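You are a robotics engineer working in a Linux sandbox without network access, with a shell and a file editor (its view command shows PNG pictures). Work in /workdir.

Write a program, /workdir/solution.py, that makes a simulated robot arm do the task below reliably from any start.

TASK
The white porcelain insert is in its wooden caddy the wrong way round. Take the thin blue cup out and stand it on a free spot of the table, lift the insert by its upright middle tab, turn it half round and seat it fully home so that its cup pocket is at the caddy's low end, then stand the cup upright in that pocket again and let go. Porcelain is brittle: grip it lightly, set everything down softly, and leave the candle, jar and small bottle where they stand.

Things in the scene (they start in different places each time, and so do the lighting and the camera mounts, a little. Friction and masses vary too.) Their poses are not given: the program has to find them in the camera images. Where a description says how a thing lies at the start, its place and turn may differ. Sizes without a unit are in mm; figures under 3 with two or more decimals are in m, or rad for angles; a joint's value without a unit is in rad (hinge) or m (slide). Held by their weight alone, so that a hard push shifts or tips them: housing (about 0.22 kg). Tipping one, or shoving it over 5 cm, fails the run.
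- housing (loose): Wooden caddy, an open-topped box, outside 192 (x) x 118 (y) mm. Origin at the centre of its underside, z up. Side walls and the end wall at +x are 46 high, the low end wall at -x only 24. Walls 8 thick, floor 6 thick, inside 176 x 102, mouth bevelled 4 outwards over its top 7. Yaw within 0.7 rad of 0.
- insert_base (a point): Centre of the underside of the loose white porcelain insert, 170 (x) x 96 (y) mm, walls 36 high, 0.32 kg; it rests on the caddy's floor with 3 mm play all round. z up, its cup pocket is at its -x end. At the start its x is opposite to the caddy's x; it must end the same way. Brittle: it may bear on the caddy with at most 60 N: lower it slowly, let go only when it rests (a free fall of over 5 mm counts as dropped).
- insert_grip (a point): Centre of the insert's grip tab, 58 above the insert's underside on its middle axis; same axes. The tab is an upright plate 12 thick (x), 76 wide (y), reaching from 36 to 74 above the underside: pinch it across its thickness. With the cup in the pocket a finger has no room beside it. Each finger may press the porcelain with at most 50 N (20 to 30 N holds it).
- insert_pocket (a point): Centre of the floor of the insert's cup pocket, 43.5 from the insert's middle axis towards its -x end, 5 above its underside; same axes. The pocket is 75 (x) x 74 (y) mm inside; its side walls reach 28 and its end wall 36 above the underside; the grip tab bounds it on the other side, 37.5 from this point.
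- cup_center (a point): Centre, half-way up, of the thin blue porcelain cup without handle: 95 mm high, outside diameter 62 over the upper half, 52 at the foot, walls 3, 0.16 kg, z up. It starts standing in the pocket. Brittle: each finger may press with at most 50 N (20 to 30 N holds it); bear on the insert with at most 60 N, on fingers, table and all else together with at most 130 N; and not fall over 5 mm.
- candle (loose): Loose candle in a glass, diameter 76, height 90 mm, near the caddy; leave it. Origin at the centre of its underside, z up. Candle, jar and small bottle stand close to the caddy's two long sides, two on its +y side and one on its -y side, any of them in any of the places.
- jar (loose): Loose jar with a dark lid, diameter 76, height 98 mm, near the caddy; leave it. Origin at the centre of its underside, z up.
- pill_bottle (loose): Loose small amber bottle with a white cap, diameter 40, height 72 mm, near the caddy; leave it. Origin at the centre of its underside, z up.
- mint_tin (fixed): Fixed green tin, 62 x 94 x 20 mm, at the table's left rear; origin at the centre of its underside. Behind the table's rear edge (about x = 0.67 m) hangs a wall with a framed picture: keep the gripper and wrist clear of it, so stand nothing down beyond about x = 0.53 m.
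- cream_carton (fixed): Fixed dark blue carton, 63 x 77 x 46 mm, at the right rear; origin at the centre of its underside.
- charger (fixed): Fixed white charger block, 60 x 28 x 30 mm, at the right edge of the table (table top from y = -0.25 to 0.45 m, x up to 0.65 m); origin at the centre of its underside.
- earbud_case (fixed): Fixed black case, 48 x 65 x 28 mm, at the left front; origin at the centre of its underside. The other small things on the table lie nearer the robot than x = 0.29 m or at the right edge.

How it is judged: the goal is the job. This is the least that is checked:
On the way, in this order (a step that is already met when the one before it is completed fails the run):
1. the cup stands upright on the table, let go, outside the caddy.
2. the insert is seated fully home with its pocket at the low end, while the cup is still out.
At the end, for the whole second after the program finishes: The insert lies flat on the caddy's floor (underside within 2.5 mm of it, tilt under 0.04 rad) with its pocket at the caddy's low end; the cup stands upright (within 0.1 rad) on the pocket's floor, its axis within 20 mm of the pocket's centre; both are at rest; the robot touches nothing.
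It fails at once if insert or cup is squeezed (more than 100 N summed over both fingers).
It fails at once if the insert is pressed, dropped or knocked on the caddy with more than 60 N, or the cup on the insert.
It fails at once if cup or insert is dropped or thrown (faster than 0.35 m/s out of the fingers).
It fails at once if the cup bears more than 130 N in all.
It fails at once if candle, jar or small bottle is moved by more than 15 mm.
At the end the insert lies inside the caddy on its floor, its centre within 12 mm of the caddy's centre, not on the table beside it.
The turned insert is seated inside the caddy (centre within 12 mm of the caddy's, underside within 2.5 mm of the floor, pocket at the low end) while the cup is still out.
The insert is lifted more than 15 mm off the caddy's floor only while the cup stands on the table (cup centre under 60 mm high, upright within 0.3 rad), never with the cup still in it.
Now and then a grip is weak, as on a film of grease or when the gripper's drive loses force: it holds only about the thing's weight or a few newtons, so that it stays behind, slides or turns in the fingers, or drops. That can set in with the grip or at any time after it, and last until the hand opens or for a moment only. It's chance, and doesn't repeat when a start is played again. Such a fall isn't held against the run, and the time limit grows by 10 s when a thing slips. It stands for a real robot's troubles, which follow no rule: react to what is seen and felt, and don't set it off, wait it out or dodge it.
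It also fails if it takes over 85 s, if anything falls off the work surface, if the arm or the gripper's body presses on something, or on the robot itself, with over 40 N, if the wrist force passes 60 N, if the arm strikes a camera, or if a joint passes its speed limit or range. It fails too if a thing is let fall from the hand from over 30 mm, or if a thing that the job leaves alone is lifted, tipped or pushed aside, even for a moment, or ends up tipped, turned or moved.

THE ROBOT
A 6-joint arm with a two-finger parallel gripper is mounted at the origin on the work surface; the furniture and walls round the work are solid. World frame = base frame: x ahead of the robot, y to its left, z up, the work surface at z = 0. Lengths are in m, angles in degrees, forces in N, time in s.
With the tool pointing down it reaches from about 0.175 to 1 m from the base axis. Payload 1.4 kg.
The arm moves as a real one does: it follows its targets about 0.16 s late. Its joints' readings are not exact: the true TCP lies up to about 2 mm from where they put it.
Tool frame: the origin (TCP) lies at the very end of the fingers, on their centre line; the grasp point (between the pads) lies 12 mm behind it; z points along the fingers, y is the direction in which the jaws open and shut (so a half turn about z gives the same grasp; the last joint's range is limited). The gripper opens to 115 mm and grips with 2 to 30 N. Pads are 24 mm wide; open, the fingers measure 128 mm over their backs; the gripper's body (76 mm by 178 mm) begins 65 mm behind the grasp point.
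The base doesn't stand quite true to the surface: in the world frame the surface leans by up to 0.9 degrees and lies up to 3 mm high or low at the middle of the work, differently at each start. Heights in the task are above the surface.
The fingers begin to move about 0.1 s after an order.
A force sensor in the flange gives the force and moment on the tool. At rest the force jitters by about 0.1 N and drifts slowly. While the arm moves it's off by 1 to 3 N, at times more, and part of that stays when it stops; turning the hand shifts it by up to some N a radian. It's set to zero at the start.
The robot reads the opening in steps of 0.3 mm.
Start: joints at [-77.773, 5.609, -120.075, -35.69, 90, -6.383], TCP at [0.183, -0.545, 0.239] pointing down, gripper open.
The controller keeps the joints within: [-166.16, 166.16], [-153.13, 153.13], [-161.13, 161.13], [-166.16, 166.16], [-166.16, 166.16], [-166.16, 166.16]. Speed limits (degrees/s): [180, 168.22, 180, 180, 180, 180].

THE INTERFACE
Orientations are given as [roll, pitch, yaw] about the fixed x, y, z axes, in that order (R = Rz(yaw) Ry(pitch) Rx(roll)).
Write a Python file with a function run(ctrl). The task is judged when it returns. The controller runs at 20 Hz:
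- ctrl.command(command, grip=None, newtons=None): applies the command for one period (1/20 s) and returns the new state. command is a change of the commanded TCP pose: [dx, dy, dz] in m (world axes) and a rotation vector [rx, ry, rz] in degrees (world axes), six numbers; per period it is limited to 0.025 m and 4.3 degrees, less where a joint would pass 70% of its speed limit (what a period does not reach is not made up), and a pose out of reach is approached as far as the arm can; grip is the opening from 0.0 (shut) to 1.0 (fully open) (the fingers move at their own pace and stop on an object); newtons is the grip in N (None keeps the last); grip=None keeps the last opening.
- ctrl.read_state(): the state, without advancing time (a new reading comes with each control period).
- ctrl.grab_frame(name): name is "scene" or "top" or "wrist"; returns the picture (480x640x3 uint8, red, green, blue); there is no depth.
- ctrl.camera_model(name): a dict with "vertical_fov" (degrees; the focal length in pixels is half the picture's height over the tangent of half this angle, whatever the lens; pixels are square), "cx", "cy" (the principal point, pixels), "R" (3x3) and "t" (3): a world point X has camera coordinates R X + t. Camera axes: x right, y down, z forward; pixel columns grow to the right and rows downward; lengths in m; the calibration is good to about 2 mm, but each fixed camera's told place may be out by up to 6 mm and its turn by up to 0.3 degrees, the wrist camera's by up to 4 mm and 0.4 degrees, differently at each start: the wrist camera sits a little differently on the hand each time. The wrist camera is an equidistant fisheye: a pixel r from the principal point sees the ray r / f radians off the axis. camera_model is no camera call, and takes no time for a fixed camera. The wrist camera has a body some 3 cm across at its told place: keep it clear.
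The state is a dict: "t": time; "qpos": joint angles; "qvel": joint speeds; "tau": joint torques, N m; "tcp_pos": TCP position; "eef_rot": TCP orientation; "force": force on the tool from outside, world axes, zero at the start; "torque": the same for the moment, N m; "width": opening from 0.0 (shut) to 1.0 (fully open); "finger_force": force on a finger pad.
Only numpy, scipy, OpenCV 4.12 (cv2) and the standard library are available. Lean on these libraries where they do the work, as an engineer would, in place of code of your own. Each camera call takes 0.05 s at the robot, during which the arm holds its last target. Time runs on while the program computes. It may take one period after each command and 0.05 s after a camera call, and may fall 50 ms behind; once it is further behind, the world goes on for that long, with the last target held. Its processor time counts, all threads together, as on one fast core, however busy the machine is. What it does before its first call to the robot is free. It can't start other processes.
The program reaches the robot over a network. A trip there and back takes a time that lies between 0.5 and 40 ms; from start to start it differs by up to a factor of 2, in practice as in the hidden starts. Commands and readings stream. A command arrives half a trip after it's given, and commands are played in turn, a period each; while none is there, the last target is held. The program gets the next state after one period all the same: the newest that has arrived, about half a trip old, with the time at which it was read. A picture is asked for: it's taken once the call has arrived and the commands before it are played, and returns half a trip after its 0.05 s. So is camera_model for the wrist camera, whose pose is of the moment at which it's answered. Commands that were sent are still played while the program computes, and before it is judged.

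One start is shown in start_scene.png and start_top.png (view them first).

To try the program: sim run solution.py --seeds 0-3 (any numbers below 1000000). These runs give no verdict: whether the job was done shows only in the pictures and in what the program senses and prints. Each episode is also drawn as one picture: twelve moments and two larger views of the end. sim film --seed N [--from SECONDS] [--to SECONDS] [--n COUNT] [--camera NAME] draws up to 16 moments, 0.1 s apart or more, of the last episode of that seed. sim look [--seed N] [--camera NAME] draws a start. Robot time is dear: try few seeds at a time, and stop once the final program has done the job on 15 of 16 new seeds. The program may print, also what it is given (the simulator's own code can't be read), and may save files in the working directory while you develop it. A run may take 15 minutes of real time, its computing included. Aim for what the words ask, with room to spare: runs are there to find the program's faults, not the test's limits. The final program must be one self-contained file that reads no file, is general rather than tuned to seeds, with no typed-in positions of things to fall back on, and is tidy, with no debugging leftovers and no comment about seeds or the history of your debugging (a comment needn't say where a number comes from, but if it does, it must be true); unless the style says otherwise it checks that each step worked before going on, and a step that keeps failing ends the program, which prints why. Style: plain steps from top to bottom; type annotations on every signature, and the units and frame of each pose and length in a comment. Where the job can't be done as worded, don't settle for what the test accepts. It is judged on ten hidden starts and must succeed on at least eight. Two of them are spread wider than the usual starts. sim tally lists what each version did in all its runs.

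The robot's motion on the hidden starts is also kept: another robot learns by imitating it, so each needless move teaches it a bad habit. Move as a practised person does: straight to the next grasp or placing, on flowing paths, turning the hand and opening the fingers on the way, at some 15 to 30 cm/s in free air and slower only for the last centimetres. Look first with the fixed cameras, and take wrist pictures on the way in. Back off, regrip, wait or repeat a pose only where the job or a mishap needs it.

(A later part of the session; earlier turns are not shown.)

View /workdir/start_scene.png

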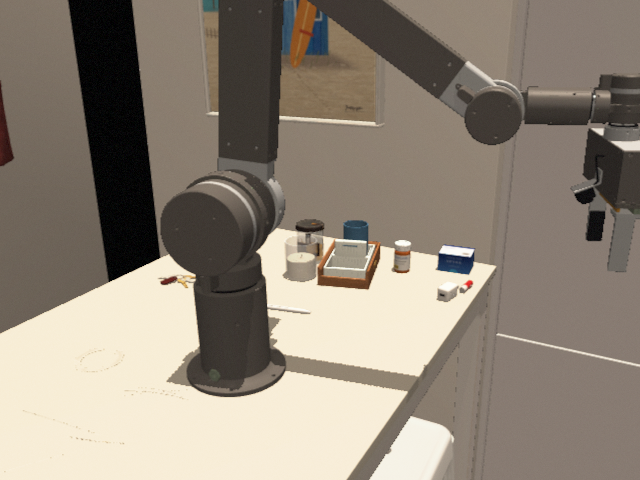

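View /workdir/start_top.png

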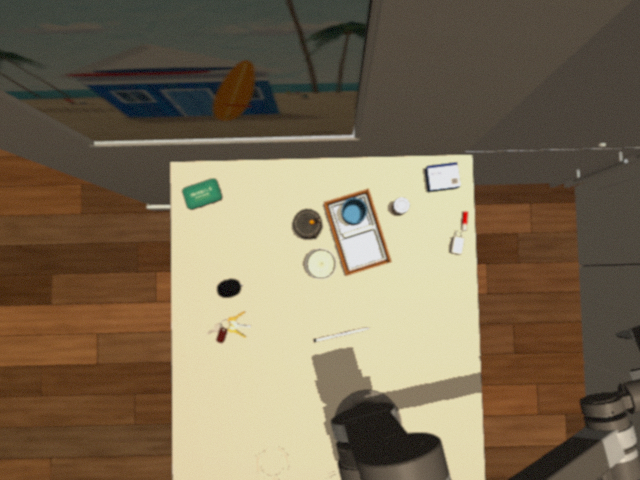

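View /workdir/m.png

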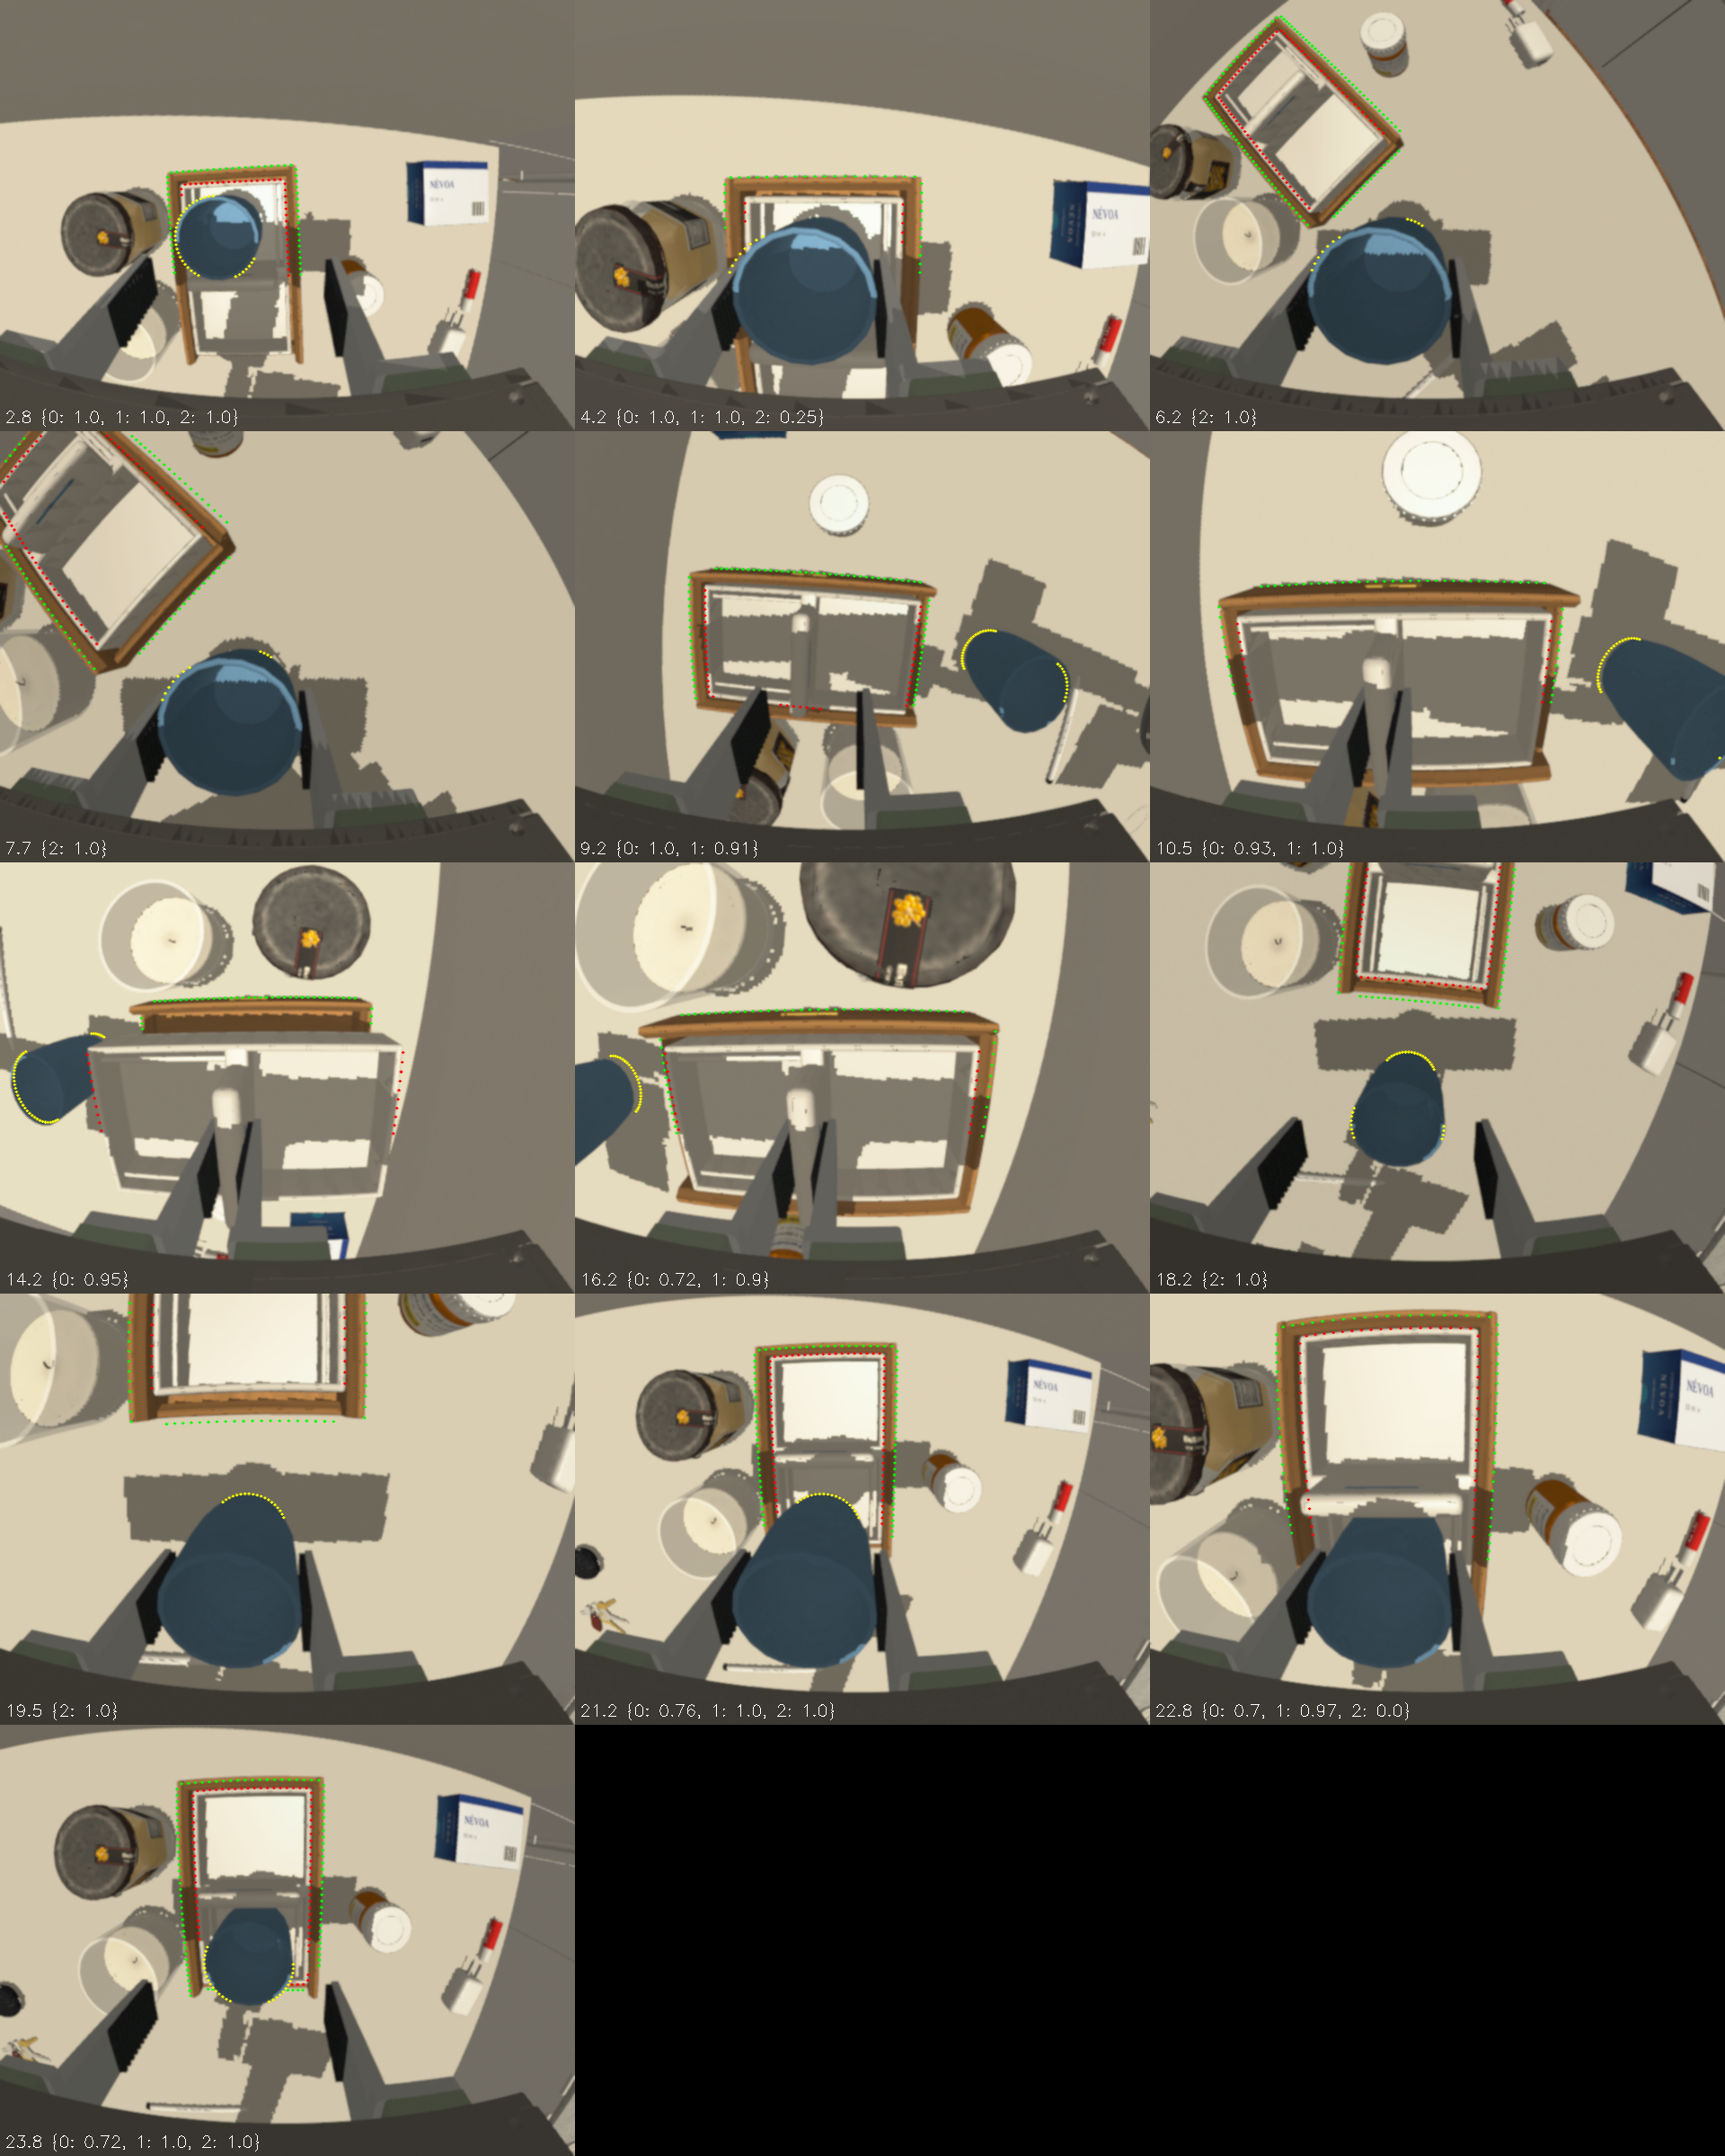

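```bash
cd /workdir; python3 - <<'E'
import pickle,numpy as np
np.set_printoptions(suppress=True,linewidth=200)
ev,U=pickle.load(open('data/r92146.pkl','rb'))
for k,c,s in ev:
    if k=='cmd' and (5.5<s['t']<7.0 or 18<s['t']<21.2 and int(s['t']*20)%3==0): print('%.2f'%s['t'],(np.array(c[0])*[1000,1000,1000,1,1,1]).round(1),s['qpos'].round(1),s['qvel'].round(0),s['tau'].round(1))
E
```

```text
5.53 [-12.   -1.3  -0.3  -0.    0.   -2.5] [  -7.    -0.5 -144.9  -69.3   88.5    5.9] [ -1. -30. -30.  -0. -12.  47.] [ -2.  -21.6  10.4  -2.4  -0.1   0.1]
5.58 [-12.   -1.3  -0.3  -0.    0.   -2.5] [  -7.1   -2.1 -146.4  -69.2   87.8    8.2] [ -1. -32. -30.   3. -12.  47.] [ -2.  -21.2  10.2  -2.   -0.2   0.2]
5.63 [-12.   -1.3  -0.3   0.    0.   -2.5] [  -7.1   -3.7 -147.9  -69.    87.2   10.6] [ -1. -33. -29.   7. -12.  47.] [ -2.  -20.9  10.2  -2.1  -0.2   0.2]
5.68 [-12.   -1.3  -0.3   0.    0.   -2.5] [  -7.2   -5.4 -149.4  -68.6   86.6   13. ] [ -1. -35. -29.   9. -12.  47.] [ -2.  -20.9  10.4  -2.1  -0.2   0.2]
5.73 [-12.   -1.2  -0.3  -0.   -0.   -2.5] [  -7.3   -7.2 -150.8  -68.    86.    15.3] [ -1. -37. -29.  12. -12.  47.] [ -2.  -20.9  10.6  -2.1  -0.2   0.1]
5.78 [-11.5  -1.2  -0.6  -0.   -0.   -2.4] [  -7.4   -9.1 -152.2  -67.4   85.4   17.7] [ -2. -39. -28.  15. -12.  47.] [ -2.1 -20.7  10.8  -2.1  -0.2   0.2]
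5.83 [-10.1  -1.   -1.8  -0.   -0.   -2.1] [  -7.4  -11.1 -153.6  -66.5   84.8   20. ] [ -2. -41. -27.  18. -11.  46.] [ -2.  -16.6  11.2  -2.2  -0.2   0.2]
5.88 [-7.5 -0.8 -3.7 -0.   0.  -1.6] [  -7.5  -13.1 -155.   -65.6   84.3   22.2] [ -2. -41. -26.  18. -11.  44.] [-2.1 -2.4 12.1 -2.5 -0.2  0.1]
5.93 [-4.5 -0.5 -6.   0.   0.  -0.9] [  -7.6  -15.1 -156.2  -64.9   83.8   24.3] [ -2. -36. -25.  11.  -9.  39.] [-2.1 23.9 13.5 -3.  -0.2  0.1]
5.98 [-1.9 -0.2 -8.  -0.  -0.  -0.4] [  -7.7  -16.6 -157.4  -64.6   83.3   26.1] [ -2. -24. -22.  -1.  -8.  31.] [-2.3 55.8 14.8 -3.5 -0.2  0.1]
6.03 [-0.4 -0.  -9.1  0.   0.  -0.1] [  -7.8  -17.4 -158.4  -65.1   83.    27.4] [ -1.  -4. -19. -18.  -5.  23.] [-2.5 80.3 15.4 -4.4 -0.2  0.1]
6.08 [ 0.   0.  -9.4  0.   0.   0. ] [  -7.8  -17.  -159.3  -66.4   82.8   28.4] [ -1.  18. -15. -37.  -4.  15.] [-2.6 90.9 15.3 -4.2 -0.2  0.1]
6.13 [ 0.   0.  -9.4  0.   0.   0. ] [  -7.9  -15.6 -159.9  -68.7   82.6   29. ] [ -1.  39. -12. -52.  -2.   9.] [-2.5 80.4 14.2 -3.8 -0.2  0.1]
6.18 [ 0.   0.  -9.4  0.   0.   0. ] [  -7.9  -13.2 -160.4  -71.5   82.6   29.3] [ -0.  55.  -8. -60.  -1.   6.] [-2.  58.7 13.8 -3.4 -0.2  0.1]
6.29 [ 0.   0.  -9.4  0.   0.   0. ] [  -7.9   -6.4 -160.9  -78.    82.5   29.7] [ -0.  59.  -2. -46.  -1.   2.] [  0.3 -51.   10.4  -1.8  -0.2   0.1]
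6.34 [ 0.  0. -9.  0.  0.  0.] [  -7.9   -3.7 -161.   -80.1   82.4   29.8] [  0.  49.  -1. -44.  -0.   1.] [  1.2 -19.1   8.9  -4.3  -0.3   0.1]
6.39 [ 0.   0.  -8.5  0.   0.   0. ] [  -7.9   -1.3 -161.   -82.6   82.4   29.9] [  0.  50.  -0. -57.  -0.   1.] [ 1.5 17.3  6.3 -4.  -0.3  0.1]
6.44 [ 0.   0.  -7.9  0.   0.   0. ] [  -7.9    1.4 -161.   -85.7   82.4   29.9] [  0.  57.  -0. -63.  -0.   0.] [ 1.6 25.6  5.4 -3.  -0.2  0.1]
6.49 [ 0.   0.  -7.2  0.   0.   0. ] [  -7.9    4.4 -161.   -88.8   82.4   29.9] [ -0.  62.   0. -63.  -0.   0.] [ 1.6 14.   5.6 -2.8 -0.2  0.2]
6.54 [ 0.   0.  -6.1  0.   0.   0. ] [  -7.9    7.6 -161.   -91.9   82.4   29.9] [ -0.  64.   0. -60.   0.   0.] [ 1.6 -4.4  6.8 -2.8 -0.2  0.1]
6.59 [ 0.   0.  -4.8  0.   0.   0. ] [  -7.9   10.7 -161.   -94.8   82.4   29.9] [ -0.  62.   1. -56.  -0.   0.] [  1.6 -22.4   7.2  -2.8  -0.3   0.1]
6.64 [ 0.   0.  -3.2  0.   0.   0. ] [  -7.9   13.7 -160.9  -97.4   82.4   29.9] [  0.  55.   2. -49.  -0.   0.] [  1.6 -37.5   6.4  -2.7  -0.3   0.1]
6.69 [ 0.  0. -2.  0.  0.  0.] [  -7.9   16.2 -160.8  -99.6   82.4   29.9] [  0.  46.   2. -40.  -0.   0.] [  1.6 -48.4   4.9  -2.6  -0.3   0.1]
6.74 [ 0.   0.  -1.2  0.   0.   0. ] [  -7.9   18.3 -160.7 -101.4   82.4   29.9] [  0.  35.   2. -30.   0.   0.] [  1.6 -53.    3.7  -2.6  -0.3   0.1]
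6.79 [ 0.  0. -1.  0.  0.  0.] [  -7.9   19.8 -160.6 -102.7   82.4   29.9] [  0.  25.   2. -22.  -0.  -0.] [  1.6 -49.7   3.   -2.7  -0.2   0.1]
6.84 [ 0.  0. -1.  0.  0.  0.] [  -7.9   20.8 -160.5 -103.7   82.4   29.9] [  0.  16.   1. -16.   0.  -0.] [  1.6 -39.9   2.7  -2.8  -0.3   0.1]
6.89 [ 0.  0. -1.  0.  0.  0.] [  -7.9   21.4 -160.4 -104.4   82.4   29.9] [  0.  10.   1. -13.  -0.  -0.] [  1.5 -30.    2.8  -2.9  -0.3   0.1]
6.94 [ 0.   0.  -0.9  0.   0.   0. ] [  -7.9   21.8 -160.4 -104.9   82.4   29.9] [  0.   7.   1. -10.  -0.  -0.] [  1.4 -19.9   2.9  -2.9  -0.3   0.1]
6.99 [ 0.   0.  -0.9  0.   0.   0. ] [  -7.9   22.1 -160.3 -105.4   82.4   29.9] [ 0.  6.  1. -9. -0. -0.] [  1.3 -12.9   2.9  -2.9  -0.2   0.1]
18.15 [-1.2 -0.1 -0.   0.   0.  -0.6] [ -11.4   -7.9 -152.5  -54.6   89.9  -24. ] [ -5. -18. -14.   3.   0.  48.] [-0.8  3.4 14.  -2.  -0.1  0.1]
18.32 [-0.1 -0.1 -1.2  0.   0.   0. ] [ -11.8   -9.6 -153.8  -54.4   89.9  -19.4] [-1. -3. -2.  0. -0. 12.] [-1.5  7.1 12.7 -2.  -0.1  0.1]
18.47 [-0.5 -0.4 -6.2  0.   0.  -0. ] [ -11.9   -9.2 -153.9  -55.    89.9  -18.5] [ -1.  10.  -2. -15.   0.   2.] [-2.5 24.9  6.7 -3.  -0.1  0.1]
18.62 [-0.2 -0.2 -7.2  0.   0.  -0. ] [ -12.1   -6.1 -154.5  -58.9   89.9  -18.5] [ -1.  31.  -6. -36.   0.   0.] [-2.2 22.7  7.7 -2.9 -0.1 -0.1]
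18.77 [ 0.   0.  -7.1  0.   0.   0. ] [ -12.3   -0.5 -155.3  -64.9   89.9  -18.6] [ -1.  41.  -4. -43.  -0.  -0.] [-1.6  3.2  8.5 -2.7 -0.1 -0.1]
18.92 [ 0.   0.  -4.5  0.   0.   0. ] [ -12.3    5.9 -155.7  -71.5   89.9  -18.6] [ -0.  42.  -1. -42.  -0.  -0.] [ -1.7 -11.2   6.5  -2.4  -0.1  -0.1]
19.07 [ 0.   0.  -0.3  0.   0.   0. ] [ -12.3   11.2 -155.7  -76.4   89.9  -18.6] [ -0.  25.   0. -22.  -0.  -0.] [ -1.4 -43.5   4.8  -2.1  -0.   -0.1]
19.22 [0. 0. 0. 0. 0. 0.] [ -12.3   13.  -155.7  -78.2   89.9  -18.6] [-0.  1. -0. -5. -0. -0.] [ -1.7 -28.1   4.   -2.4  -0.1  -0.1]
19.37 [0. 0. 0. 0. 0. 0.] [ -12.3   12.8 -155.7  -78.6   89.9  -18.6] [-0. -1. -0. -1.  0. -0.] [ -2.1 -14.7   3.7  -2.5  -0.1  -0.1]
19.68 [0.  0.  3.6 0.  0.  0. ] [ -12.3   12.8 -155.8  -78.6   89.9  -18.7] [-0. -1. -0.  2.  0.  0.] [ -1.8 -27.3   4.2  -1.7  -0.1  -0.1]
19.82 [0.  0.  9.3 0.  0.  0. ] [ -12.4   11.1 -155.8  -76.3   89.9  -18.7] [ -0. -27.  -0.  30.   0.  -0.] [ -1.2 -67.3   5.3  -1.5  -0.1  -0.1]
19.98 [0.  0.  9.6 0.  0.  0. ] [ -12.4    4.6 -155.8  -69.7   89.9  -18.7] [ -0. -54.   1.  53.   0.   0.] [ -1.3 -33.1  10.9  -1.9  -0.1  -0.1]
20.12 [0.  0.  9.6 0.  0.  0. ] [ -12.4   -3.7 -155.2  -61.3   89.9  -18.7] [  0. -54.   6.  57.  -0.  -0.] [-1.3 -4.8 12.2 -2.  -0.1 -0.1]
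20.27 [2.  0.1 8.2 0.  0.  0. ] [ -12.4  -11.2 -154.   -52.8   89.9  -18.7] [  0. -46.   9.  54.   0.   0.] [-0.6  3.6 14.5 -2.2 -0.1 -0.1]
20.43 [10.4  0.7  2.3  0.   0.   0. ] [ -12.2  -16.4 -152.2  -46.1   89.9  -18.5] [  3. -18.  17.  30.   0.   4.] [ 4.  54.3 19.5 -3.  -0.1  0.1]
20.57 [12.4  0.8  0.8  0.   0.   0. ] [ -11.4  -15.5 -148.7  -44.1   89.9  -17.6] [ 8. 28. 28.  1.  0.  8.] [ 2.7 44.7 18.4 -2.4 -0.1  0.1]
20.73 [12.4  0.8  0.8  0.   0.   0. ] [ -10.2   -9.9 -144.2  -44.4   89.9  -16.4] [ 8. 39. 32. -4.  0.  8.] [ 1.9 -5.9 15.5 -2.8 -0.1  0.1]
20.88 [ 7.7  0.5 -2.   0.   0.   0. ] [  -9.1   -4.5 -139.4  -44.7   89.9  -15.3] [ 7. 33. 31. -2.  0.  7.] [  1.3 -13.8  12.5  -2.9  -0.    0.1]
21.02 [ 0.5  0.  -6.6  0.   0.   0. ] [  -8.3   -0.1 -135.6  -45.6   89.9  -14.6] [  3.  25.  15. -12.   0.   3.] [  0.4 -19.1   2.2  -2.9  -0.1   0.1]
```

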